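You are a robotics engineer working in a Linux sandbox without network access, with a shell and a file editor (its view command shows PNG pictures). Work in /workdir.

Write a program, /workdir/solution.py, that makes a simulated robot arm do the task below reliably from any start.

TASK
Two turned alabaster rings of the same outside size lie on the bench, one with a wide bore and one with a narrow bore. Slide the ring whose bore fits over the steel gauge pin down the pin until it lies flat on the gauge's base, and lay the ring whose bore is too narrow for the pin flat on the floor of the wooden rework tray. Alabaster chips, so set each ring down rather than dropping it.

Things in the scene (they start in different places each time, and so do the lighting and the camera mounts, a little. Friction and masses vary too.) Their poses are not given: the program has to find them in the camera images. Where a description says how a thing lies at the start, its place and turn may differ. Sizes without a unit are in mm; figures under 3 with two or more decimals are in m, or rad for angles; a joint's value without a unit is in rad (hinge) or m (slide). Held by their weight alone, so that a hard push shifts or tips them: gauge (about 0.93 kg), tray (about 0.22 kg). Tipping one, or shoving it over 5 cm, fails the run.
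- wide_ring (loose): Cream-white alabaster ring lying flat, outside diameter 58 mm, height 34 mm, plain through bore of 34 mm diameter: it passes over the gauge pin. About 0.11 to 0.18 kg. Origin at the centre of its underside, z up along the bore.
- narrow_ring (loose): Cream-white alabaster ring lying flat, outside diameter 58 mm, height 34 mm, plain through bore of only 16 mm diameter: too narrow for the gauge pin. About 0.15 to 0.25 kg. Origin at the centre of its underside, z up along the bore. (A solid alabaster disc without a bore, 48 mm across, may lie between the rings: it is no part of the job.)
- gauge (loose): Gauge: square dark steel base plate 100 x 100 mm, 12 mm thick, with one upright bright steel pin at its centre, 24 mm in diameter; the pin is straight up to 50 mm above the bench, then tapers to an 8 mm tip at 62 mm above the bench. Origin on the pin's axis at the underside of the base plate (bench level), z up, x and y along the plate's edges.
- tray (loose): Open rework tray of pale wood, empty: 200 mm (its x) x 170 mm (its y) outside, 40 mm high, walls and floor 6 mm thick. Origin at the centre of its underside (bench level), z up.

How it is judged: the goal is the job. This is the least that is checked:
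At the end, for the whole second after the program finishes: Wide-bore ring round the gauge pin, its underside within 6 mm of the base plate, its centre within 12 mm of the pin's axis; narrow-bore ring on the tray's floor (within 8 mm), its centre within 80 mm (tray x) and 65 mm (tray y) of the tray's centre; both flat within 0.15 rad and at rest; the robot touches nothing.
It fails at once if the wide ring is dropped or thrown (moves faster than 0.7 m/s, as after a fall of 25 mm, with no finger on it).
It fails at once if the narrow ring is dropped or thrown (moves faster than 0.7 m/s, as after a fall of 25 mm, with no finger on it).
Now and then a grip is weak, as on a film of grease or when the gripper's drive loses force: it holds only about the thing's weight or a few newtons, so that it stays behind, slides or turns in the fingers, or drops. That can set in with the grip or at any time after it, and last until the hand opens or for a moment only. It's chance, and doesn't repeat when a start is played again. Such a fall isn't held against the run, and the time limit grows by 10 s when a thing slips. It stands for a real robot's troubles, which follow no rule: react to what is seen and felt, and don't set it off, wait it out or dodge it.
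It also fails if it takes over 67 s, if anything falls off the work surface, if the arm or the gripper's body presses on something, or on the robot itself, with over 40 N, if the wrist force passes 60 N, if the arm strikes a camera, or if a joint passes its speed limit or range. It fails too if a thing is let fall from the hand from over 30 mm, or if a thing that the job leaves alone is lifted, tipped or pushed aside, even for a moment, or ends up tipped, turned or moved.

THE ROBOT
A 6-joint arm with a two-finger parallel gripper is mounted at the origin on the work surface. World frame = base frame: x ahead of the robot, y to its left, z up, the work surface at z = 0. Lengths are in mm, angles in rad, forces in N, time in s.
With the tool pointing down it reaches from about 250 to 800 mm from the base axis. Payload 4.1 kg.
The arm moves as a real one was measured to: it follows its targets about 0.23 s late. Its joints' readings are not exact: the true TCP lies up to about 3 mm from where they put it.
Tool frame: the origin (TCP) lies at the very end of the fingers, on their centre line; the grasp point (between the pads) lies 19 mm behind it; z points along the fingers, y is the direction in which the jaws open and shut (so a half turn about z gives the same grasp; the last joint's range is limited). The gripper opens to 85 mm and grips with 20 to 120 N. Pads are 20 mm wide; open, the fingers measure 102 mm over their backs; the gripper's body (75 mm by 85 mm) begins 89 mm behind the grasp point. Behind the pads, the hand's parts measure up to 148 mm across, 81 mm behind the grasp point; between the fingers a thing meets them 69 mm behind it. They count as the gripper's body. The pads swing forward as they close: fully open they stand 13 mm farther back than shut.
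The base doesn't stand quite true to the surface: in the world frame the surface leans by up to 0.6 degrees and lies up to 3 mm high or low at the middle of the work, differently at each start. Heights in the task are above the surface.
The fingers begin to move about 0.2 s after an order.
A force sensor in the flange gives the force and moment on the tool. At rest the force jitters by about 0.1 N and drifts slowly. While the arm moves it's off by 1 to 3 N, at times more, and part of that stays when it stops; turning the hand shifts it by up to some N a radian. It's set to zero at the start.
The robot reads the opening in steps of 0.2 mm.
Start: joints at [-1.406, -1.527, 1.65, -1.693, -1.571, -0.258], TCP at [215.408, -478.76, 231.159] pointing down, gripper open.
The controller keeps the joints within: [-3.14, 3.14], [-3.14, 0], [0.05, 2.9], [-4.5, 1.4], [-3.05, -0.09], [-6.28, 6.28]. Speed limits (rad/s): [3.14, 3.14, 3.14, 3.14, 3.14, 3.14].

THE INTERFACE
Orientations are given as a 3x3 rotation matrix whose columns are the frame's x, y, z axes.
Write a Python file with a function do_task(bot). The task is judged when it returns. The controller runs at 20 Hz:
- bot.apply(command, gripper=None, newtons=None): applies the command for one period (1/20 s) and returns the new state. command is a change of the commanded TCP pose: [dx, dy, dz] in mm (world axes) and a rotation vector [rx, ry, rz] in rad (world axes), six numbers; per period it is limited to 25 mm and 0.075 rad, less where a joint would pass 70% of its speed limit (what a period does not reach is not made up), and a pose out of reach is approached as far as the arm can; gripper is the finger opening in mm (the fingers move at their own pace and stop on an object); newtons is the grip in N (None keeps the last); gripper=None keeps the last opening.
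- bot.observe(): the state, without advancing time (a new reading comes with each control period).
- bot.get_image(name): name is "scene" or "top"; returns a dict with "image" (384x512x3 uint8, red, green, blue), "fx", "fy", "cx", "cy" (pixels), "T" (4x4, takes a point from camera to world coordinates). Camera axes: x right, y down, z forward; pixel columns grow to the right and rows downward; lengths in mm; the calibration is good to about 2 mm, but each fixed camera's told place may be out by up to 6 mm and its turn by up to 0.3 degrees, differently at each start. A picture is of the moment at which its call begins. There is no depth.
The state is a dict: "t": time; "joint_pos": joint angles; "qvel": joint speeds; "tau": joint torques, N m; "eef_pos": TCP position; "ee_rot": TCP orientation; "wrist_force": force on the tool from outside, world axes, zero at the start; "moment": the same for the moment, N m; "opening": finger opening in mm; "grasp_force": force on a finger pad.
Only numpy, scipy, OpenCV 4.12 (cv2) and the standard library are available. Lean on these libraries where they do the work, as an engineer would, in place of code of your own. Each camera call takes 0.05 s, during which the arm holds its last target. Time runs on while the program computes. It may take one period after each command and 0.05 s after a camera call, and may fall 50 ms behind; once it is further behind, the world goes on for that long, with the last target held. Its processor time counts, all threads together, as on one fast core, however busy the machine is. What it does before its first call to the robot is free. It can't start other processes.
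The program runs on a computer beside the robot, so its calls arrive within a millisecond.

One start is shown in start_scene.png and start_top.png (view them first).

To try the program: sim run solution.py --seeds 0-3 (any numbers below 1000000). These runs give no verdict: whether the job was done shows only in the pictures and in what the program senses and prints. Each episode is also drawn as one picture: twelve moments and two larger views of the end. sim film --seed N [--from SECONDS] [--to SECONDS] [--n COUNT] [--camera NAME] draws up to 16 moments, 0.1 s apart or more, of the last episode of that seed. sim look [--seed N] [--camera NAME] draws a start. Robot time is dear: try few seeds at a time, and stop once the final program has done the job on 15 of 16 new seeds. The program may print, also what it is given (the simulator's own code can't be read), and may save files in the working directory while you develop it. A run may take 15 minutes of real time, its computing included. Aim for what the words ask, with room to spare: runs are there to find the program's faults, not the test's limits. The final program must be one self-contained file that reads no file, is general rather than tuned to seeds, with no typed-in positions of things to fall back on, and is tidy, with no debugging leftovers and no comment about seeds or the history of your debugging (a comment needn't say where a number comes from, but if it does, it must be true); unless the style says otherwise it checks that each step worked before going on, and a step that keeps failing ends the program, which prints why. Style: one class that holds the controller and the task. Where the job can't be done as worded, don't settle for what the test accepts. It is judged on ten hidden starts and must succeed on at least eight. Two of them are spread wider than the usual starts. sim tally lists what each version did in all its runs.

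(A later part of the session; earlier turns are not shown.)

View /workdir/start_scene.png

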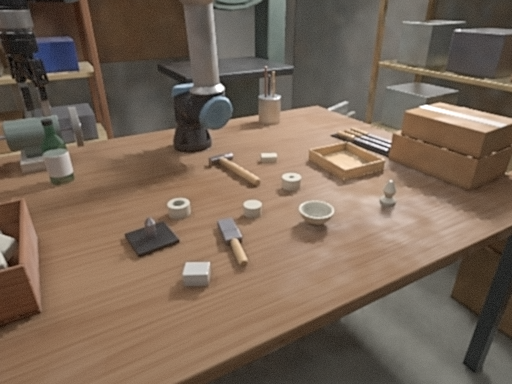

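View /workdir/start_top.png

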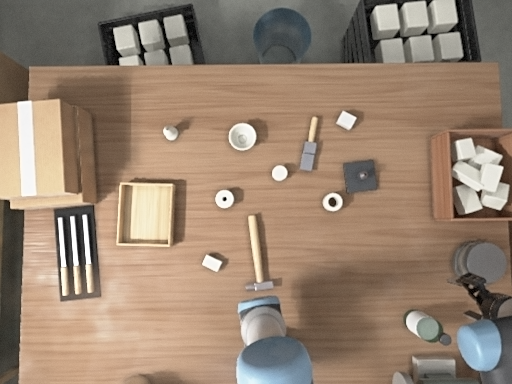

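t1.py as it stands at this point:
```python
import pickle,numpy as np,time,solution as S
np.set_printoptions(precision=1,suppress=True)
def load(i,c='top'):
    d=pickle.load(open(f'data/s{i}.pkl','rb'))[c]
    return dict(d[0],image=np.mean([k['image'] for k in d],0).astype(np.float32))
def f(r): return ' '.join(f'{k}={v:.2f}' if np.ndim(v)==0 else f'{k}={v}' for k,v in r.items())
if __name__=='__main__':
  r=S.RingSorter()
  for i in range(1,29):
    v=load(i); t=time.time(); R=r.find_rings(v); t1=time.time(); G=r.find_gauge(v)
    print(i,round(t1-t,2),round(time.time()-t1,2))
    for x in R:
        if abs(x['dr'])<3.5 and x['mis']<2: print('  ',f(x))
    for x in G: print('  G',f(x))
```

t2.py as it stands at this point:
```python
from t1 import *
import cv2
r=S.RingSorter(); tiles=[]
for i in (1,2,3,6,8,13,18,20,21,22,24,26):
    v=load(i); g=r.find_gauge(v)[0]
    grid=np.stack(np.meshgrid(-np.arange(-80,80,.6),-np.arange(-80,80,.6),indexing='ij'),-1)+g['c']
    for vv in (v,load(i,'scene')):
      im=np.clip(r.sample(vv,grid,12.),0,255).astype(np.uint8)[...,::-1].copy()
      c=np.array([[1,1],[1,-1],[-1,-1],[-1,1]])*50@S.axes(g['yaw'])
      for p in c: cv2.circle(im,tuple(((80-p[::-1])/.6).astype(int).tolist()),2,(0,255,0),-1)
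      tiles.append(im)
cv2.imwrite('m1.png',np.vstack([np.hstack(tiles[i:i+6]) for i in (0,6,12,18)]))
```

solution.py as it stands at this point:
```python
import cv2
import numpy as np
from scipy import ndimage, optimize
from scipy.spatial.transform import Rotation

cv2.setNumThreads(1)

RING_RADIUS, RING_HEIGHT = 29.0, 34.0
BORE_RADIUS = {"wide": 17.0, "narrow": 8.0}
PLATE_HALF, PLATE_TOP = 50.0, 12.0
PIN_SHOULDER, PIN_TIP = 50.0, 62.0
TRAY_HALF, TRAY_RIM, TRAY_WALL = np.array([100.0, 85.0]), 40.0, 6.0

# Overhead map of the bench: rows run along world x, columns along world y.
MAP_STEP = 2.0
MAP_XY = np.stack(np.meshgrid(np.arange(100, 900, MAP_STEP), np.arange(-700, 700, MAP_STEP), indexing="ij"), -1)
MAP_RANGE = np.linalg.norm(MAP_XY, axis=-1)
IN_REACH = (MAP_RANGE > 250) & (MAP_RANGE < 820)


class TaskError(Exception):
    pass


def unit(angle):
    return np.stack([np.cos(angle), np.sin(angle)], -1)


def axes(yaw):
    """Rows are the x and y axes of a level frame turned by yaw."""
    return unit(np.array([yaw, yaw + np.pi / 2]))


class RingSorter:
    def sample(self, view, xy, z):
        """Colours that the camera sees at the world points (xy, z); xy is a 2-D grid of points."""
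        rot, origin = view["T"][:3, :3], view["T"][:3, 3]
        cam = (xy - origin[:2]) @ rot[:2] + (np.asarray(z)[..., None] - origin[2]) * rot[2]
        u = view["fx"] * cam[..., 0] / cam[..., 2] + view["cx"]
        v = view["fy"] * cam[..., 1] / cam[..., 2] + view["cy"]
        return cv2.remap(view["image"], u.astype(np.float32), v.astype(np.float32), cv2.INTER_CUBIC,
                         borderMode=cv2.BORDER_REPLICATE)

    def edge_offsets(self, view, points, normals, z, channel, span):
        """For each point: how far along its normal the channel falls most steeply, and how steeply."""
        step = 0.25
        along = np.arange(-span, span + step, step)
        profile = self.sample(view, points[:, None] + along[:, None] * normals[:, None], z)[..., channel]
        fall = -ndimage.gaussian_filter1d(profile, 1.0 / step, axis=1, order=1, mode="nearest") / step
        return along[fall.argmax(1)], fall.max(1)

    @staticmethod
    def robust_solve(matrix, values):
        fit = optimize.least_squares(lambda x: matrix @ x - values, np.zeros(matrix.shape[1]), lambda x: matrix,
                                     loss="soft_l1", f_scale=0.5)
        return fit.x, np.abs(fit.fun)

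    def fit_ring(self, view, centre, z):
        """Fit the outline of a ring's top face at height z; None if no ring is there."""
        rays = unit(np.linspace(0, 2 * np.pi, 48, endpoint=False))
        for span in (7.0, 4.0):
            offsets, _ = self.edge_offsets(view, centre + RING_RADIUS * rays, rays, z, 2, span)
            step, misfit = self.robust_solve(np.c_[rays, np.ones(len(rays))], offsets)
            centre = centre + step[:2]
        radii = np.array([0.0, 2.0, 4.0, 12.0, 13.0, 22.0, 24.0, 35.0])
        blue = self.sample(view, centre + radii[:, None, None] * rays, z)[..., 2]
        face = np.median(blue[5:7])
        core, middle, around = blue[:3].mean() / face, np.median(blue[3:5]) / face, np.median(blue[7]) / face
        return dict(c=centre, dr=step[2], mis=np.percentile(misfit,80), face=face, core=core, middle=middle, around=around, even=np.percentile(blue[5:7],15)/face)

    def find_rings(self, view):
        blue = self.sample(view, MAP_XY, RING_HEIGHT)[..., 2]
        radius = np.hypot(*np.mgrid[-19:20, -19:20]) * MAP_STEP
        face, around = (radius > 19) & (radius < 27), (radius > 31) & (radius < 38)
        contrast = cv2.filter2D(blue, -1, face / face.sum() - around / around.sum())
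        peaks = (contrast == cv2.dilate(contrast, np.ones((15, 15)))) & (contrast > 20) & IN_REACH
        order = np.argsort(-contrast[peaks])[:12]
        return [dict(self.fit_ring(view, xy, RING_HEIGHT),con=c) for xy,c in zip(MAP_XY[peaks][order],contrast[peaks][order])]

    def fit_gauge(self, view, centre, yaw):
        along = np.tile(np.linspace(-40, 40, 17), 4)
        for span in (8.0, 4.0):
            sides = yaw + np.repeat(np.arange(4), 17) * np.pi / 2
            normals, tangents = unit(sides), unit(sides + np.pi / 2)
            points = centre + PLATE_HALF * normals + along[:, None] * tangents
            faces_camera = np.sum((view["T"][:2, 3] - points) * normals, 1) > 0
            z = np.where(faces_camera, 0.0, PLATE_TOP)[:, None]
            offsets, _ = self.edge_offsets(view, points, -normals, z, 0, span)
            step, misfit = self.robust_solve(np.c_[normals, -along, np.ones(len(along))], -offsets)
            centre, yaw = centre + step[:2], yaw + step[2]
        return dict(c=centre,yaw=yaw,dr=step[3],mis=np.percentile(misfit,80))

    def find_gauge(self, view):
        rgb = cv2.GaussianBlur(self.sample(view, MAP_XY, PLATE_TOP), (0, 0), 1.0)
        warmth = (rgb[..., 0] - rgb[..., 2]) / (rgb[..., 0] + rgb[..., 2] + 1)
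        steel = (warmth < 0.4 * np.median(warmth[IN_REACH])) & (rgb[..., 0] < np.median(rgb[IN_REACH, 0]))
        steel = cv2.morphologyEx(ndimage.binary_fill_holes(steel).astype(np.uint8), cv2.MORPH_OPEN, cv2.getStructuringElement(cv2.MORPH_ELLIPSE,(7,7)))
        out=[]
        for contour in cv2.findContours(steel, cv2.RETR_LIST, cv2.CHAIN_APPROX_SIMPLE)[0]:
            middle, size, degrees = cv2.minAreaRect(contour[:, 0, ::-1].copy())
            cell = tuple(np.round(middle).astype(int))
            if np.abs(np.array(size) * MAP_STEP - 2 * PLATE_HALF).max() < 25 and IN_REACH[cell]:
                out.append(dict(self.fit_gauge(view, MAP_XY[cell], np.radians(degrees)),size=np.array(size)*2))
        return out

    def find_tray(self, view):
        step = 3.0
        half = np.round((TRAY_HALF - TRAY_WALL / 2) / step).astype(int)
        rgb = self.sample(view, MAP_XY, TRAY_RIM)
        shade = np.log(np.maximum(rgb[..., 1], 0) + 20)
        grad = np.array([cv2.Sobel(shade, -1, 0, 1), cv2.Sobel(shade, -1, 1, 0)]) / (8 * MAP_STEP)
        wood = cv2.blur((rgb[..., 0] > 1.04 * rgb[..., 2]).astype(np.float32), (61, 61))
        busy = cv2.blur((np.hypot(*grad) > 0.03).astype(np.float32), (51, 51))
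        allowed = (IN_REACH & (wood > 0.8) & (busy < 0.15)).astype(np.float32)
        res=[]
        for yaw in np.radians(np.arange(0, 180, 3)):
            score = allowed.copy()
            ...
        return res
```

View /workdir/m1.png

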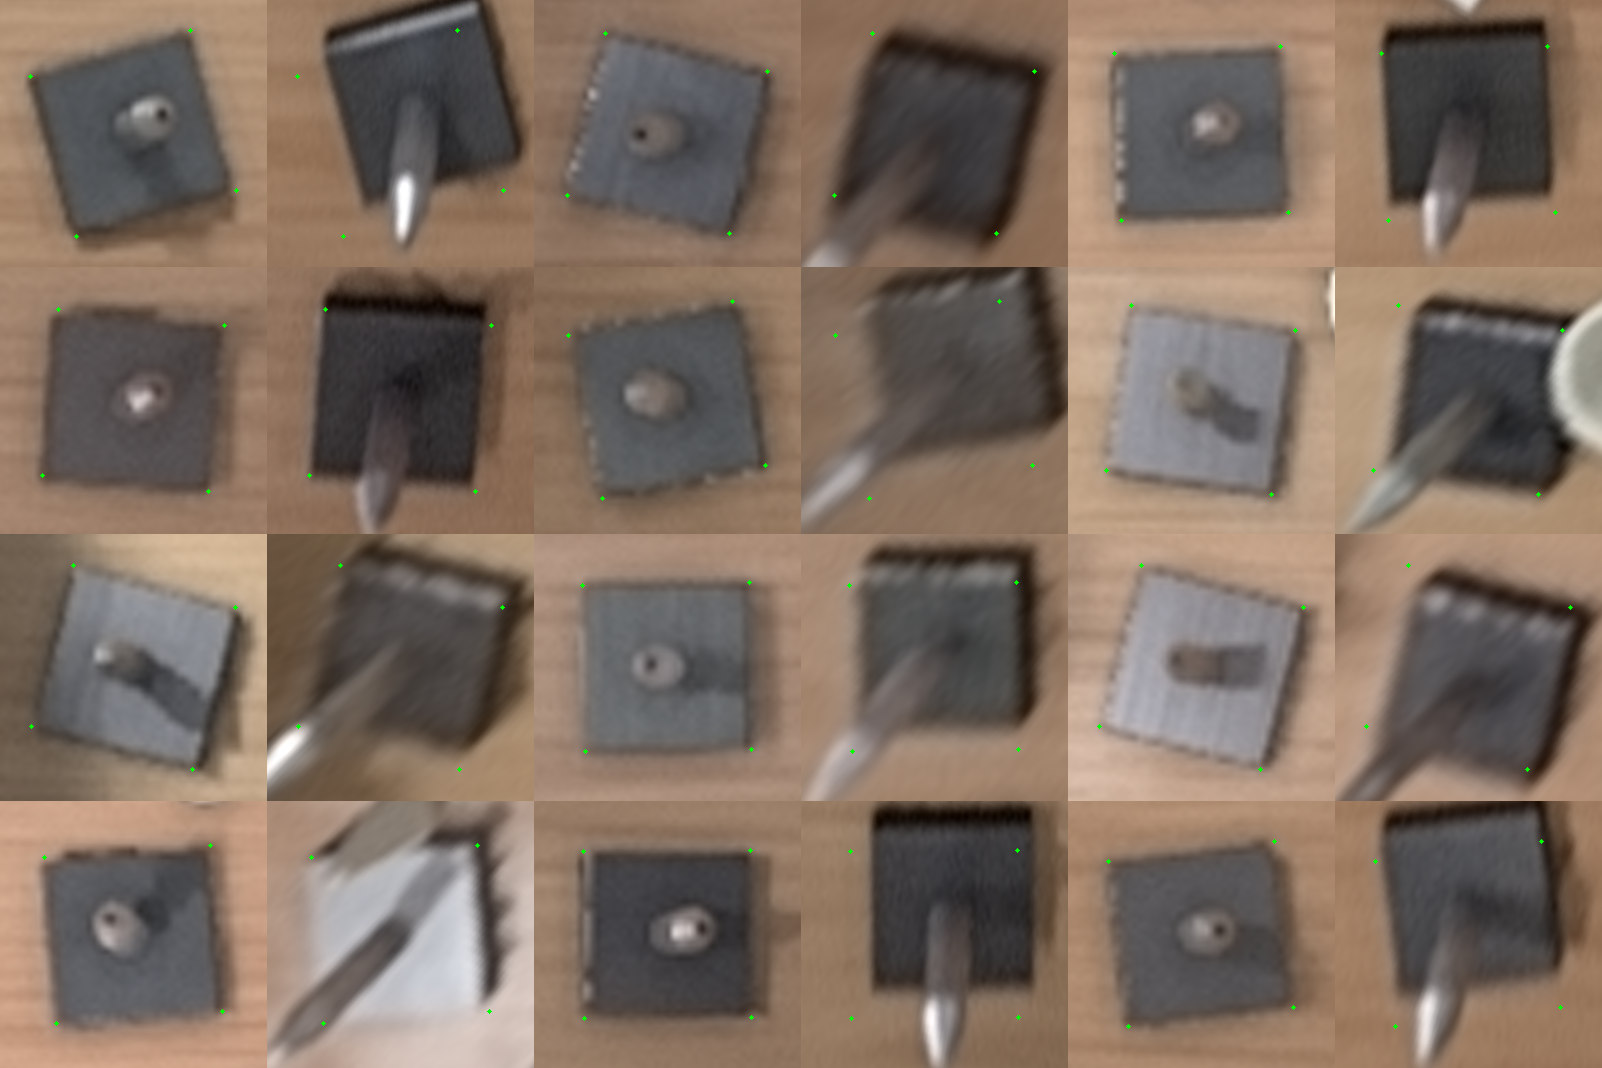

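```bash
cd /workdir; cat > solution.py <<'E'
import cv2
import numpy as np
from scipy import ndimage, optimize
from scipy.spatial.transform import Rotation

cv2.setNumThreads(1)

RING_RADIUS, RING_HEIGHT = 29.0, 34.0
PLATE_HALF, PLATE_TOP = 50.0, 12.0
PIN_SHOULDER, PIN_TIP = 50.0, 62.0
TRAY_HALF, TRAY_RIM, TRAY_WALL = np.array([100.0, 85.0]), 40.0, 6.0

# Overhead map of the bench: rows run along world x, columns along world y.
MAP_STEP = 2.0
MAP_XY = np.stack(np.meshgrid(np.arange(100, 900, MAP_STEP), np.arange(-700, 700, MAP_STEP), indexing="ij"), -1)
MAP_RANGE = np.linalg.norm(MAP_XY, axis=-1)
IN_REACH = (MAP_RANGE > 250) & (MAP_RANGE < 820)


class TaskError(Exception):
    pass


def unit(angle):
    return np.stack([np.cos(angle), np.sin(angle)], -1)


def axes(yaw):
    """Rows are the x and y axes of a level frame turned by yaw."""
    return unit(np.array([yaw, yaw + np.pi / 2]))


def sample(view, xy, z):
    """Colours that the camera sees at a 2-D grid of world points xy, all at height z."""
    lens = np.array([[view["fx"], 0, view["cx"]], [0, view["fy"], view["cy"]], [0, 0, 1]])
    plane = np.array([[1, 0, 0], [0, 1, 0], [0, 0, z], [0, 0, 1]])
    pixels = cv2.perspectiveTransform(xy.astype(np.float32), lens @ np.linalg.inv(view["T"])[:3] @ plane)
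    return cv2.remap(view["image"], pixels, None, cv2.INTER_CUBIC, borderMode=cv2.BORDER_REPLICATE)


def fit_outline(view, weights, z, points, normals, motions, span):
    step = 0.25
    along = np.arange(-span - 3, span + 3 + step, step)
    profiles = np.sum(sample(view, points[:, None] + along[:, None] * normals[:, None], z) * weights, -1)
    fall = -ndimage.gaussian_filter1d(profiles, 1.0 / step, axis=1, order=1, mode="nearest")
    offsets = along[np.where(np.abs(along) <= span, fall, -np.inf).argmax(1)]
    fit = optimize.least_squares(lambda x: motions @ x - offsets, np.zeros(motions.shape[1]), lambda x: motions,
                                 loss="soft_l1", f_scale=0.5, ftol=1e-3)
    return fit.x, np.percentile(np.abs(fit.fun), 80)


class RingSorter:
    def fit_ring(self, view, centre, z):
        rays = unit(np.linspace(0, 2 * np.pi, 48, endpoint=False))
        for span in (7.0, 3.0):
            step, misfit = fit_outline(view, (0, 0, 1), z, centre + RING_RADIUS * rays, rays, np.c_[rays, np.ones(len(rays))], span)
            centre = centre + step[:2]
        radii = np.array([0.0, 2.0, 4.0, 12.0, 13.0, 22.0, 24.0, 35.0])
        blue = sample(view, centre + radii[:, None, None] * rays, z)[..., 2]
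        face = np.median(blue[5:7])
        core, middle, around = blue[:3].mean() / face, np.median(blue[3:5]) / face, np.median(blue[7]) / face
        return dict(c=centre, dr=step[2], mis=misfit, face=face, core=core, middle=middle, around=around, even=np.percentile(blue[5:7],15)/face)

    def find_rings(self, view):
        blue = sample(view, MAP_XY, RING_HEIGHT)[..., 2]
        radius = np.hypot(*np.mgrid[-19:20, -19:20]) * MAP_STEP
        face, around = (radius > 19) & (radius < 27), (radius > 31) & (radius < 38)
        contrast = cv2.filter2D(blue, -1, face / face.sum() - around / around.sum())
        peaks = (contrast == cv2.dilate(contrast, np.ones((15, 15)))) & (contrast > 20) & IN_REACH
        order = np.argsort(-contrast[peaks])[:12]
        return [dict(self.fit_ring(view, xy, RING_HEIGHT),con=c) for xy,c in zip(MAP_XY[peaks][order],contrast[peaks][order])]

    def fit_gauge(self, view, centre, yaw):
        bench = np.median(sample(view, centre + np.array([75, 85])[:, None, None] * unit(np.arange(0, 6.28, 0.1)), 0), (0, 1))
        steeliness = np.array([-bench[2] / bench[0], 0, 1])
        along = np.tile(np.linspace(-40, 40, 17), 4)
        for span in (8.0, 4.0):
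            sides = yaw + np.repeat(np.arange(4), 17) * np.pi / 2
            normals, tangents = unit(sides), unit(sides + np.pi / 2)
            points = centre + PLATE_HALF * normals + along[:, None] * tangents
            step, misfit = fit_outline(view, steeliness, PLATE_TOP, points, normals, np.c_[normals, -along, np.ones(len(along))], span)
            centre, yaw = centre + step[:2], yaw + step[2]
        return dict(c=centre,yaw=yaw,dr=step[3],mis=misfit)

    def find_gauge(self, view):
        rgb = cv2.GaussianBlur(sample(view, MAP_XY, PLATE_TOP), (0, 0), 1.0)
        warmth = (rgb[..., 0] - rgb[..., 2]) / (rgb[..., 0] + rgb[..., 2] + 1)
        steel = (warmth < 0.4 * np.median(warmth[IN_REACH]))
        steel = cv2.morphologyEx(ndimage.binary_fill_holes(steel).astype(np.uint8), cv2.MORPH_OPEN, cv2.getStructuringElement(cv2.MORPH_ELLIPSE,(7,7)))
        out=[]
        for contour in cv2.findContours(steel, cv2.RETR_LIST, cv2.CHAIN_APPROX_SIMPLE)[0]:
            middle, size, degrees = cv2.minAreaRect(contour[:, 0, ::-1].copy())
            cell = tuple(np.round(middle).astype(int))
            if np.abs(np.array(size) * MAP_STEP - 2 * PLATE_HALF).max() < 25 and IN_REACH[cell]:
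                out.append(dict(self.fit_gauge(view, MAP_XY[cell], np.radians(degrees)),size=np.array(size)*2))
        return out

    def find_tray(self, view):
        rgb = sample(view, MAP_XY, TRAY_RIM)
        shade = np.log(np.maximum(rgb[..., 1], 0) + 20)
        dx, dy = (cv2.Sobel(shade, -1, *order, scale=1 / (8 * MAP_STEP)) for order in ((0, 1), (1, 0)))
        wooden = cv2.blur((rgb[..., 0] > 1.04 * rgb[..., 2]).astype(np.float32), (51, 51)) > 0.8
        plain = cv2.blur((np.hypot(dx, dy) > 0.03).astype(np.float32), (51, 51)) < 0.15
        allowed = (IN_REACH & wooden & plain)[::2, ::2]
        rows, cols = 2 * np.argwhere(allowed).T
        scores = []
        yaws = np.radians(np.arange(0, 180, 4))
        half = (TRAY_HALF - TRAY_WALL / 2) / MAP_STEP
        ...
E
cat > t3.py <<'E'
from t1 import *
r=S.RingSorter()
for i in range(1,29):
    v=load(i); t=time.process_time(); R=r.find_rings(v); t1=time.process_time(); G=r.find_gauge(v)
    print(i,round(t1-t,2),round(time.process_time()-t1,2),end='')
    for x in G: print('  G',f(x))
E
python3 t3.py
```

```text
1 0.28 0.12  G c=[661.9  54.5] yaw=1.58 dr=-3.23 mis=3.06 size=[88. 90.]
  G c=[ 589.  -350.6] yaw=0.27 dr=-3.91 mis=0.17 size=[96.7 94.8]
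2 0.24 0.1  G c=[702.7  44.3] yaw=1.55 dr=-3.43 mis=2.71 size=[88. 88.]
  G c=[389.5 410.3] yaw=1.32 dr=-1.95 mis=2.18 size=[104.3 100.4]
3 0.22 0.09  G c=[707.2 155.8] yaw=1.58 dr=-3.80 mis=0.69 size=[90. 90.]
  G c=[ 605.3 -275.4] yaw=0.03 dr=-0.30 mis=1.68 size=[94.5 97. ]
4 0.23 0.11  G c=[751.1 155.4] yaw=1.59 dr=-3.73 mis=1.45 size=[90. 88.]
  G c=[ 470.9 -271.8] yaw=1.32 dr=-3.58 mis=1.01 size=[95.5 93. ]
5 0.24 0.09  G c=[726.   54.7] yaw=0.81 dr=-3.52 mis=2.20 size=[90.5 89.1]
  G c=[ 512.9 -435.5] yaw=1.44 dr=-3.31 mis=2.06 size=[97.  94.6]
6 0.16 0.09  G c=[697.6  52.7] yaw=1.58 dr=-3.68 mis=1.18 size=[88. 88.]
  G c=[ 587.5 -312.5] yaw=1.49 dr=-2.84 mis=1.84 size=[90.9 90.4]
7 0.2 0.09  G c=[698.1  23.2] yaw=0.38 dr=-3.76 mis=1.05 size=[88.2 89.6]
  G c=[ 485.8 -379.1] yaw=1.41 dr=-3.84 mis=0.53 size=[94.3 92.7]
8 0.17 0.09  G c=[750.5  60.4] yaw=1.56 dr=-3.19 mis=5.15 size=[88. 86.]
  G c=[526.8 405.5] yaw=0.13 dr=-1.50 mis=2.10 size=[98.4 99. ]
9 0.19 0.1  G c=[680.4 120.9] yaw=1.58 dr=-3.70 mis=1.89 size=[88. 88.]
  G c=[ 556.6 -279.7] yaw=0.17 dr=-3.48 mis=0.92 size=[93.4 95.7]
10 0.2 0.09  G c=[687.3  70.2] yaw=0.43 dr=-3.73 mis=3.58 size=[87.7 89.4]
  G c=[ 476.4 -354.4] yaw=1.36 dr=-3.48 mis=0.88 size=[95.4 93.5]
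11 0.21 0.08  G c=[680.2  68.2] yaw=1.62 dr=-3.29 mis=3.49 size=[90. 88.]
  G c=[472.8 248.8] yaw=1.28 dr=-3.46 mis=1.26 size=[98.9 94.5]
12 0.2 0.1  G c=[680.9  95.7] yaw=1.58 dr=-3.76 mis=2.08 size=[88. 90.]
  G c=[542.5 396. ] yaw=1.38 dr=-3.70 mis=1.11 size=[96.5 96.5]
13 0.23 0.1  G c=[718.2 133.1] yaw=1.59 dr=-3.29 mis=3.20 size=[90. 88.]
  G c=[656.1 257.7] yaw=1.42 dr=-2.52 mis=1.01 size=[100.9  99.3]
14 0.21 0.1  G c=[691.2 111.1] yaw=1.57 dr=-3.48 mis=3.10 size=[88. 88.]
  G c=[ 563.8 -415. ] yaw=0.22 dr=-3.41 mis=1.14 size=[93.1 95.9]
15 0.19 0.09  G c=[686.   99.7] yaw=1.57 dr=-3.75 mis=0.90 size=[88. 86.]
  G c=[ 447.3 -412.5] yaw=1.30 dr=-3.53 mis=1.60 size=[93.4 90.1]
16 0.18 0.09  G c=[741.  100.6] yaw=1.59 dr=-3.57 mis=1.43 size=[90. 90.]
  G c=[559.2 282.5] yaw=1.47 dr=-3.68 mis=0.57 size=[96.9 97.6]
17 0.18 0.09  G c=[671.4  84.7] yaw=1.60 dr=-3.39 mis=2.48 size=[88. 88.]
  G c=[511.8 356.8] yaw=1.50 dr=-3.41 mis=0.73 size=[97.1 94.5]
18 0.2 0.09  G c=[668.9  96.6] yaw=0.45 dr=-3.76 mis=0.84 size=[90.3 89.4]
  G c=[563.6 416.5] yaw=1.32 dr=-1.75 mis=1.30 size=[102.8  99.9]
19 0.2 0.09  G c=[672.2  80.8] yaw=0.74 dr=-3.42 mis=3.64 size=[87.7 87.7]
  G c=[ 493.9 -363.3] yaw=1.32 dr=-3.66 mis=0.86 size=[95.2 92.1]
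20 0.18 0.1  G c=[707.4 117.3] yaw=1.56 dr=-3.62 mis=1.83 size=[90. 88.]
  G c=[445.  251.3] yaw=1.58 dr=-2.99 mis=1.13 size=[98. 94.]
21 0.23 0.09  G c=[740.3  94.9] yaw=0.80 dr=-3.77 mis=1.43 size=[86.3 87.7]
  G c=[511.4 384.4] yaw=1.32 dr=-2.15 mis=1.19 size=[101.4  99. ]
22 0.21 0.09  G c=[706.6  75.6] yaw=0.75 dr=-3.34 mis=4.45 size=[87.7 90.5]
  G c=[618.8 277.9] yaw=0.05 dr=-3.21 mis=2.12 size=[96.6 95.6]
23 0.2 0.1  G c=[697.7  55.7] yaw=1.60 dr=-2.84 mis=4.57 size=[90. 88.]
  G c=[601.7 344.6] yaw=1.33 dr=-2.99 mis=1.04 size=[98.  97.5]
24 0.23 0.09  G c=[663.7 115.9] yaw=1.54 dr=-3.47 mis=2.63 size=[90. 88.]
  G c=[ 483.  -375.7] yaw=1.57 dr=-0.24 mis=2.83 size=[96. 88.]
25 0.2 0.1  G c=[694.7  48.6] yaw=0.79 dr=-3.65 mis=2.54 size=[90.5 86.3]
  G c=[535.5 306.3] yaw=1.49 dr=-3.45 mis=0.70 size=[96.1 96.7]
26 0.19 0.09  G c=[675.5  95.8] yaw=1.59 dr=-3.34 mis=2.95 size=[90. 88.]
  G c=[ 461.2 -222. ] yaw=0.13 dr=-3.61 mis=1.91 size=[90.5 94.3]
27 0.18 0.09  G c=[737.7  89.2] yaw=1.58 dr=-3.59 mis=1.83 size=[90. 88.]
  G c=[ 499.7 -335.5] yaw=1.46 dr=-3.62 mis=0.96 size=[95.6 95.4]
28 0.18 0.09  G c=[713.2  82. ] yaw=1.57 dr=-3.54 mis=2.73 size=[88. 86.]
  G c=[463.8 284.9] yaw=1.30 dr=-3.66 mis=0.59 size=[97.4 95.9]
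```

```bash
cd /workdir; cat > t2.py <<'E'
from t1 import *
import cv2
from solution import *
r=S.RingSorter(); tiles=[]
def fit(view,centre,yaw,mode):
    bench = np.median(sample(view, centre + np.array([75, 85])[:, None, None] * unit(np.arange(0, 6.28, 0.1)), 0), (0, 1))
    along = np.tile(np.linspace(-38, 38, 17), 4)
    for span in (8.0, 5.0):
        sides = yaw + np.repeat(np.arange(4), 17) * np.pi / 2
        normals, tangents = unit(sides), unit(sides + np.pi / 2)
        points = centre + (47 if mode==0 else 50) * normals + along[:, None] * tangents
        if mode==0: w=np.array([-bench[2] / bench[0], 0, 1]); z=12
        if mode==1: w=np.array([-1,0,0]); z=6
        if mode==2: w=np.array([-1,0,1]); z=6
        step, misfit = fit_outline(view, w, z, points, normals, np.c_[normals, -along, np.ones(len(along))], span)
        centre, yaw = centre + step[:2], yaw + step[2]
    return centre,step[3],misfit
E_=[]
for i in range(1,29):
    v=load(i); g=max(r.find_gauge(v),key=lambda g:abs(g['c'][1]))
    F=[fit(v,g['c'],g['yaw'],m) for m in range(3)]
    c=F[2][0]
    grid=np.stack(np.meshgrid(-np.arange(-20,20,.2),-np.arange(-20,20,.2),indexing='ij'),-1)+c
    im=sample(v,grid,62.)
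    gr=im.mean(2); dog=cv2.GaussianBlur(gr,(0,0),8)-cv2.GaussianBlur(gr,(0,0),22)
    k=np.unravel_index(dog[65:135,65:135].argmin(),(70,70)); tip=grid[k[0]+65,k[1]+65]; st=dog[65:135,65:135].min()
    print(i,c,'tip %.0f'%st,*[f'| {x[0]-tip} {x[1]:.1f} {x[2]:.1f}' for x in F])
    if st<-14: E_.append([(x[0]-tip)*[1,np.sign(c[1])] for x in F])
    im=np.clip(im*1.3,0,255).astype(np.uint8)[...,::-1].copy()
    for x,col in zip(F,[(255,0,0),(0,0,255),(0,255,0)]): cv2.circle(im,tuple(((20-(x[0]-c)[::-1])/.2).astype(int).tolist()),2,col,-1)
    tiles.append(im)
print(len(E_),np.mean(E_,0),np.std(E_,0))
cv2.imwrite('m1.png',np.vstack([np.hstack(tiles[i:i+7]) for i in (0,7,14,21)]))
E
python3 t2.py
```

View /workdir/m1.png

```text
1 [ 591.9 -352.6] tip -34 | [-3.6  1.8] -1.3 1.0 | [-2.5  0. ] 1.4 0.8 | [-0.6 -0.2] 0.5 1.6
2 [389.8 411.4] tip -29 | [0.2 1.1] 1.2 2.4 | [-0.2 -1.1] 2.7 2.4 | [0.4 2.2] 1.4 1.7
3 [ 601.2 -278.8] tip -10 | [1.9 3.5] 0.4 3.5 | [ 0.9 -0.9] 1.1 2.6 | [1.4 0.2] 0.9 1.0
4 [ 471.5 -273.6] tip -15 | [-0.2  1.5] -0.9 1.4 | [0.3 0.2] 2.3 1.2 | [ 0.4 -0. ] 0.9 1.5
5 [ 514.4 -438.6] tip -6 | [-1.9  2.8] -0.5 2.3 | [-1.1  0.5] 2.3 1.7 | [-0.4 -0.2] 0.8 1.6
6 [ 587.3 -313.9] tip -18 | [0.7 0.9] -0.4 2.1 | [ 1.8 -0.5] 2.8 2.1 | [ 1.2 -1. ] 1.5 1.9
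7 [ 486.8 -382. ] tip -29 | [0.3 2.6] -1.7 1.5 | [0.8 1. ] 1.2 1.1 | [ 1.2 -0.2] 0.6 1.1
8 [529.  405.5] tip -9 | [-9.1 -6.3] 1.3 2.1 | [-8.  -6.9] 2.1 2.4 | [-7. -6.] 1.3 1.5
9 [ 558.2 -281.3] tip -36 | [-1.6  0.2] -0.7 1.4 | [-1.6 -1.3] 3.0 1.8 | [-0.2 -1.4] 1.2 1.7
10 [ 477.3 -357.1] tip -21 | [-0.8  2.2] -0.8 1.6 | [-0.8  0.3] 2.3 1.4 | [-0.  -0.4] 0.7 1.6
11 [473.9 249. ] tip -22 | [-0.9 -0.1] -0.7 1.8 | [-1.  -1.5] 1.5 1.2 | [0.2 0.4] 0.8 1.8
12 [543.4 397.3] tip -22 | [-1.6 -1.1] -1.3 1.6 | [-1.3  0.7] 2.4 2.7 | [-0.   0.2] 1.3 1.7
13 [657.8 257.6] tip -13 | [-1.   0.3] 0.5 1.0 | [-0.2 -0.1] 4.0 1.3 | [0.6 0.2] 1.1 1.4
14 [ 565.3 -418.2] tip -26 | [-1.2  2.2] -0.5 1.7 | [-0.8 -0.7] 3.1 1.9 | [ 0.2 -1. ] 1.6 1.8
15 [ 447.8 -414.8] tip -16 | [-0.6  2.1] -0.8 1.9 | [-0.4  0.7] 2.3 1.6 | [-0. -0.] 0.9 1.6
16 [559.5 283.5] tip -17 | [-0.2 -0.2] -0.8 1.3 | [-0.  1.] 2.0 1.3 | [-0.   0.8] 1.1 1.6
17 [513.1 357.4] tip -14 | [-0.8  0.3] -0.5 1.3 | [0.2 1. ] 2.6 2.7 | [0.4 1. ] 1.3 1.9
18 [564.1 416.5] tip -17 | [6.4 1.9] 1.4 1.4 | [6.9 3.7] 4.5 1.1 | [6.8 1.8] 1.3 2.2
19 [ 494.9 -365.8] tip -30 | [-0.6  1.8] -1.3 2.2 | [-0.2  0.3] 1.8 1.4 | [ 0.4 -0.4] 0.8 1.6
20 [445.9 251.3] tip -28 | [-0.7  0.4] -0.1 1.7 | [-0.4 -0.7] 1.9 1.7 | [0.2 0.6] 1.0 1.5
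21 [512.2 384.6] tip -22 | [-1.7 -1.2] 0.9 1.1 | [-0.9  0. ] 4.0 1.1 | [-0.8 -1.2] 1.1 1.4
22 [621.5 279.6] tip -30 | [-1.8 -1.6] -1.0 2.4 | [ 1.5 -2. ] 3.8 2.3 | [ 0.8 -0. ] 1.3 1.3
23 [603.8 345.1] tip -26 | [-1.7 -1. ] -0.1 1.3 | [-0.4 -0.6] 3.2 1.8 | [ 0.4 -0.4] 1.1 1.7
24 [ 477.2 -378.2] tip -30 | [6.2 3.9] 2.1 2.2 | [-0.2 -1.6] -0.2 2.2 | [0.2 0.4] 0.5 1.9
25 [536.5 306.4] tip -19 | [-2.6 -0.1] -0.6 1.1 | [-4.5 -2.3] 4.7 1.2 | [-1.4  0.2] 1.7 1.7
26 [ 461.4 -223.2] tip -26 | [-0.4 -0.5] -1.9 2.8 | [-0.5 -2.4] 1.3 3.4 | [-0.4 -0.6] 0.9 1.6
27 [ 501.  -338.4] tip -29 | [-0.5  1.8] -1.1 1.6 | [0. 0.] 2.0 1.3 | [ 0.4 -1. ] 0.7 1.4
28 [464.1 286.2] tip -18 | [-0.5  0.2] -0.9 1.2 | [0.  1.3] 2.8 2.0 | [-0.2  1.6] 1.1 1.6
23 [[-0.3 -1. ]
 [-0.2  0.1]
 [ 0.4  0.5]] [[2.3 1.3]
 [2.  1.4]
 [1.5 0.8]]
```

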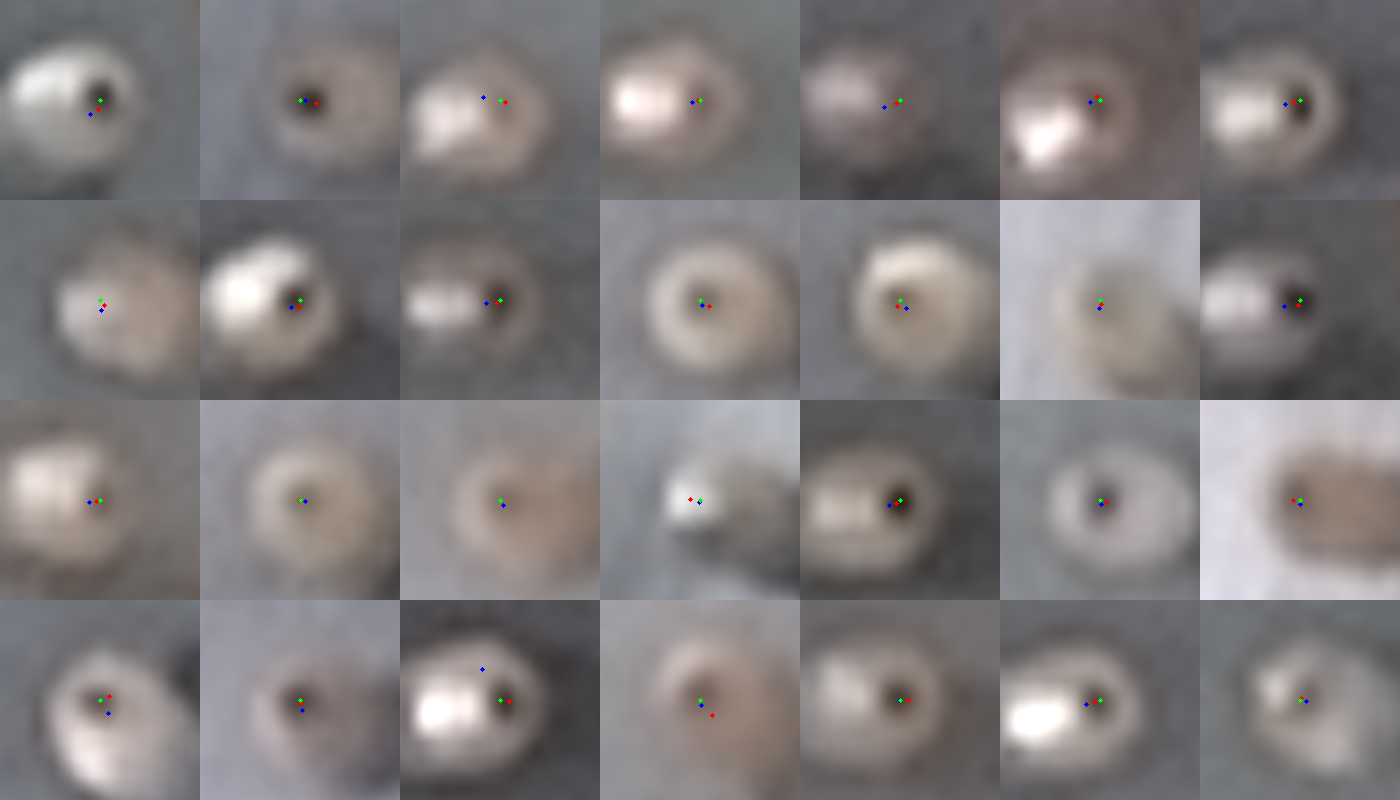

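```bash
cd /workdir; cat > vis.py <<'E'
import cv2
import numpy as np
from scipy import ndimage, optimize
from scipy.spatial.transform import Rotation

cv2.setNumThreads(1)

RING_RADIUS, RING_HEIGHT = 29.0, 34.0
PLATE_HALF, PLATE_TOP = 50.0, 12.0
PIN_SHOULDER, PIN_TIP = 50.0, 62.0
TRAY_HALF, TRAY_RIM, TRAY_WALL = np.array([100.0, 85.0]), 40.0, 6.0
REACH = (250.0, 800.0)


class TaskError(Exception):
    pass


def unit(angle):
    return np.stack([np.cos(angle), np.sin(angle)], -1)


def axes(yaw):
    """Rows are the x and y axes of a level frame turned by yaw."""
    return unit(np.array([yaw, yaw + np.pi / 2]))


def grid(centre, half, step, yaw=0.0):
    """Square grid of points whose rows advance along x, and columns along y, of a frame turned by yaw."""
    ticks = np.arange(-half, half + step / 2, step)[:, None]
    x_axis, y_axis = axes(yaw)
    return np.float32(centre + ticks * x_axis)[:, None] + np.float32(ticks * y_axis)


def in_reach(xy):
    distance = np.hypot(xy[..., 0], xy[..., 1])
    return (distance > REACH[0]) & (distance < REACH[1]) & (xy[..., 0] > 0)


def sample(view, xy, z, image=None):
    """What the camera sees at a 2-D array of points xy at height z (in image, if one derived from its own is given)."""
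    lens = np.array([[view["fx"], 0, view["cx"]], [0, view["fy"], view["cy"]], [0, 0, 1]])
    plane = np.array([[1, 0, 0], [0, 1, 0], [0, 0, z], [0, 0, 1]])
    pixels = cv2.perspectiveTransform(np.float32(xy), lens @ np.linalg.inv(view["T"])[:3] @ plane)
    image = view["image"] if image is None else image
    return cv2.remap(image, pixels, None, cv2.INTER_CUBIC, borderMode=cv2.BORDER_REPLICATE)


def fit_outline(view, image, z, points, normals, motions, span):
    """Fit a model outline to the steepest fall of image along its normals.

    Each column of motions is how one parameter moves the points along their normals.
    Returns the change of the parameters and the remaining misfit in mm.
    """
    step = 0.25
    along = np.arange(-span - 3, span + 3 + step, step)
    profiles = sample(view, points[:, None] + along[:, None] * normals[:, None], z, image)
    slope = ndimage.gaussian_filter1d(profiles, 1.0 / step, axis=1, order=1, mode="nearest")
    offsets = along[np.where(np.abs(along) <= span, slope, np.inf).argmin(1)]
    fit = optimize.least_squares(lambda x: motions @ x - offsets, np.zeros(motions.shape[1]), lambda x: motions,
                                 loss="soft_l1", f_scale=0.5, ftol=1e-3)
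    return fit.x, np.percentile(np.abs(fit.fun), 80)


def search_bench(view, image, z, step, yaws, rate):
    """The (score, centre, yaw) within reach that rate() likes best, given the image mapped onto a turned grid."""
    best = []
    for yaw in yaws:
        xy = grid((300, 0), 840, step, yaw)
        score = rate(sample(view, xy, z, image)) * in_reach(xy)
        cell = np.unravel_index(score.argmax(), score.shape)
        best.append((score[cell], xy[cell].astype(float), yaw))
    return max(best, key=lambda found: found[0])


def neutral(view):
    """Mask of what is grey or white, unlike the wooden bench and the shadows on it."""
    red, _, blue = cv2.split(view["image"])
    warmth = (red - blue) / (red + blue + 1)
    return np.float32(warmth < 0.45 * np.median(warmth))


class RingSorter:
    def find_gauge(self, view):
        def rate(steel):
            plate, whole = cv2.blur(steel, (19, 19)), cv2.blur(steel, (27, 27))
            return plate - (whole * 27**2 - plate * 19**2) / (27**2 - 19**2)

        steel = neutral(view) * (view["image"][..., 2] < 215)
        return search_bench(view, steel, PLATE_TOP, 5.0, np.radians(np.arange(0, 90, 10)), rate)

    def fit_gauge(self, view, centre, yaw):
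        coolness = view["image"][..., 2] - view["image"][..., 0]
        along = np.tile(np.linspace(-38, 38, 17), 4)
        for span in (10.0, 5.0, 5.0):
            sides = yaw + np.repeat(np.arange(4), 17) * np.pi / 2
            normals = unit(sides)
            points = centre + PLATE_HALF * normals + along[:, None] * unit(sides + np.pi / 2)
            motions = np.c_[normals, -along, np.ones(len(along))]
            step, misfit = fit_outline(view, coolness, PLATE_TOP / 2, points, normals, motions, span)
            centre, yaw = centre + step[:2], yaw + step[2]
        return centre, yaw, step[3], misfit

    def find_tray(self, view):
        step = 4.0
        half = np.round((TRAY_HALF - TRAY_WALL / 2) / step).astype(int)

        def rate(maps):
            shade, grey = cv2.split(maps)
            slopes = [np.minimum(np.abs(cv2.Sobel(shade, -1, *order, scale=1 / 8)), 0.12) / 0.12 for order in ((0, 1), (1, 0))]
            walls = []
            for axis in (0, 1):
                size = [3, 3]
                size[axis] = 2 * half[1 - axis] - 3
                wall = cv2.blur(np.maximum(slopes[axis] - slopes[1 - axis], 0), size)
                walls += [np.roll(wall, side * half[axis], axis) for side in (-1, 1)]
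            inside = cv2.blur(cv2.max(*slopes) + grey, (2 * half[::-1] - 11).tolist())
            return (np.min(walls, 0) + np.mean(walls, 0)) / 2 - inside / 2

        shade = np.log(view["image"][..., 1] + 20)
        return search_bench(view, cv2.merge([shade, neutral(view)]), TRAY_RIM, step, np.radians(np.arange(0, 180, 5)), rate)

    def clutter(self, view):
        image = view["image"]
        bench = cv2.medianBlur(np.uint8(image), 71)
        red, green, blue = cv2.split(np.log((cv2.GaussianBlur(image,(0,0),0.7) + 10) / (np.float32(bench) + 10)))
        tint = np.maximum(np.abs(red - green) / 0.08, np.abs(blue - green) / 0.10)
        return np.clip(np.maximum(tint, green / 0.15) - 0.5, 0, 1)
E
cat > t3.py <<'E'
from t1 import *
from vis import *
r=RingSorter(); T=[];C=[]
for i in range(1,29):
    v=load(i); t=time.process_time(); G=r.find_gauge(v); g=r.fit_gauge(v,*G[1:]); t1=time.process_time(); Y=r.find_tray(v);t2=time.process_time()
    cl=r.clutter(v)
    print(i,'%.2f %.2f %.2f'%(t1-t,t2-t1,time.process_time()-t2),'%.2f'%G[0],g[0],'%.1f %.1f'%g[2:],'| %.2f'%Y[0],Y[1],'%.2f'%Y[2])
    xy=grid((550,0),600,3.)[100:-100][::-1,::-1]
    im=np.uint8(np.clip(sample(v,xy,40.),0,255))[...,::-1].copy()
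    c=Y[1]+np.array([[1,1],[1,-1],[-1,-1],[-1,1]])*TRAY_HALF@axes(Y[2])
    cv2.polylines(im,[np.int32((xy[0,0]-c)[:,::-1]/3)],True,(0,255,0))
    T.append(im); C.append(np.uint8(np.clip(sample(v,xy,40.,cl),0,1)*255))
cv2.imwrite('m1.png',np.vstack([np.hstack(T[i:i+4]) for i in range(0,28,4)]))
cv2.imwrite('m2.png',np.vstack([np.hstack(C[i:i+4]) for i in range(0,28,4)]))
E
python3 t3.py
```

View /workdir/m1.png

View /workdir/m2.png

```text
1 0.18 1.34 0.05 0.93 [ 591.8 -352.6] 0.5 1.7 | 0.64 [444. 404.] 0.00
2 0.15 1.33 0.04 0.87 [389.7 411.3] 1.6 1.8 | 0.53 [ 451.8 -290.8] 2.97
3 0.18 1.40 0.05 0.94 [ 601.2 -278.7] 0.9 1.2 | 0.46 [591.1 343.9] 3.05
4 0.16 1.31 0.04 0.92 [ 471.6 -273.8] 0.9 1.3 | 0.35 [513.7 423. ] 3.05
5 0.16 1.42 0.05 0.94 [ 514.4 -438.7] 1.0 1.6 | 0.63 [564.1 323. ] 2.97
6 0.17 1.41 0.05 0.89 [ 587.2 -313.9] 1.3 1.6 | 0.58 [580.  401.1] 3.05
7 0.17 1.37 0.04 0.95 [ 486.7 -382. ] 0.6 1.3 | 0.42 [550.1 399.3] 0.09
8 0.16 1.45 0.05 0.94 [529.4 405.6] 1.3 1.4 | 0.44 [ 471.  -432.5] 3.05
9 0.18 1.67 0.06 0.98 [ 558.2 -281.4] 1.2 1.5 | 0.57 [563.3 395.7] 0.17
10 0.19 1.86 0.05 0.97 [ 477.1 -357.3] 0.6 1.6 | 0.52 [633.2 298.4] 0.17
11 0.21 1.87 0.06 0.92 [473.8 248.9] 0.8 1.9 | 0.54 [ 409.9 -413.4] 2.97
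12 0.19 1.91 0.06 0.92 [543.7 397.2] 1.4 1.4 | 0.51 [ 408.3 -376.5] 2.97
13 0.24 2.61 0.05 0.91 [657.6 257.7] 1.2 1.5 | 0.58 [ 582.7 -285.4] 2.97
14 0.18 1.61 0.06 0.96 [ 565.2 -418.3] 1.7 1.7 | 0.54 [425.1 267.9] 0.09
15 0.18 1.59 0.05 0.91 [ 447.9 -414.9] 0.9 1.6 | 0.59 [419.6 403.1] 3.05
16 0.19 1.68 0.05 0.90 [559.5 283.6] 1.1 1.5 | 0.58 [ 578.7 -267.7] 0.17
17 0.22 1.70 0.05 0.88 [513.2 357.4] 1.2 2.0 | 0.58 [ 424. -412.] 0.00
18 0.19 1.93 0.07 0.89 [564.3 416.5] 1.4 2.2 | 0.57 [ 592. -324.] 0.00
19 0.21 1.90 0.06 0.94 [ 494.8 -365.9] 0.8 1.5 | 0.35 [416. 408.] 0.00
20 0.21 2.19 0.08 0.96 [446.  251.3] 1.0 1.0 | 0.41 [ 431.1 -374.9] 0.17
21 0.24 1.76 0.06 0.88 [512.3 384.5] 1.0 1.5 | 0.55 [ 545.2 -360. ] 2.97
22 0.19 1.57 0.05 0.95 [621.7 279.6] 1.4 1.3 | 0.49 [ 511.5 -324.2] 0.17
23 0.16 1.82 0.08 0.91 [603.8 345. ] 1.0 1.9 | 0.52 [ 475.7 -332.6] 3.05
24 0.27 1.77 0.08 0.91 [ 477.4 -378.1] 0.7 2.2 | 0.31 [459.1 418.7] 2.97
25 0.24 2.07 0.06 0.87 [536.4 306.3] 1.7 1.9 | 0.55 [ 507.4 -258.9] 0.09
26 0.21 1.76 0.06 0.93 [ 461.5 -223.3] 0.9 1.6 | 0.52 [398.7 352.2] 2.97
27 0.24 2.10 0.07 0.94 [ 500.8 -338.4] 0.7 1.4 | 0.34 [558. 379.] 3.05
28 0.30 2.33 0.07 0.95 [464.1 286.3] 1.1 1.6 | 0.44 [ 454.3 -253.1] 0.17
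```

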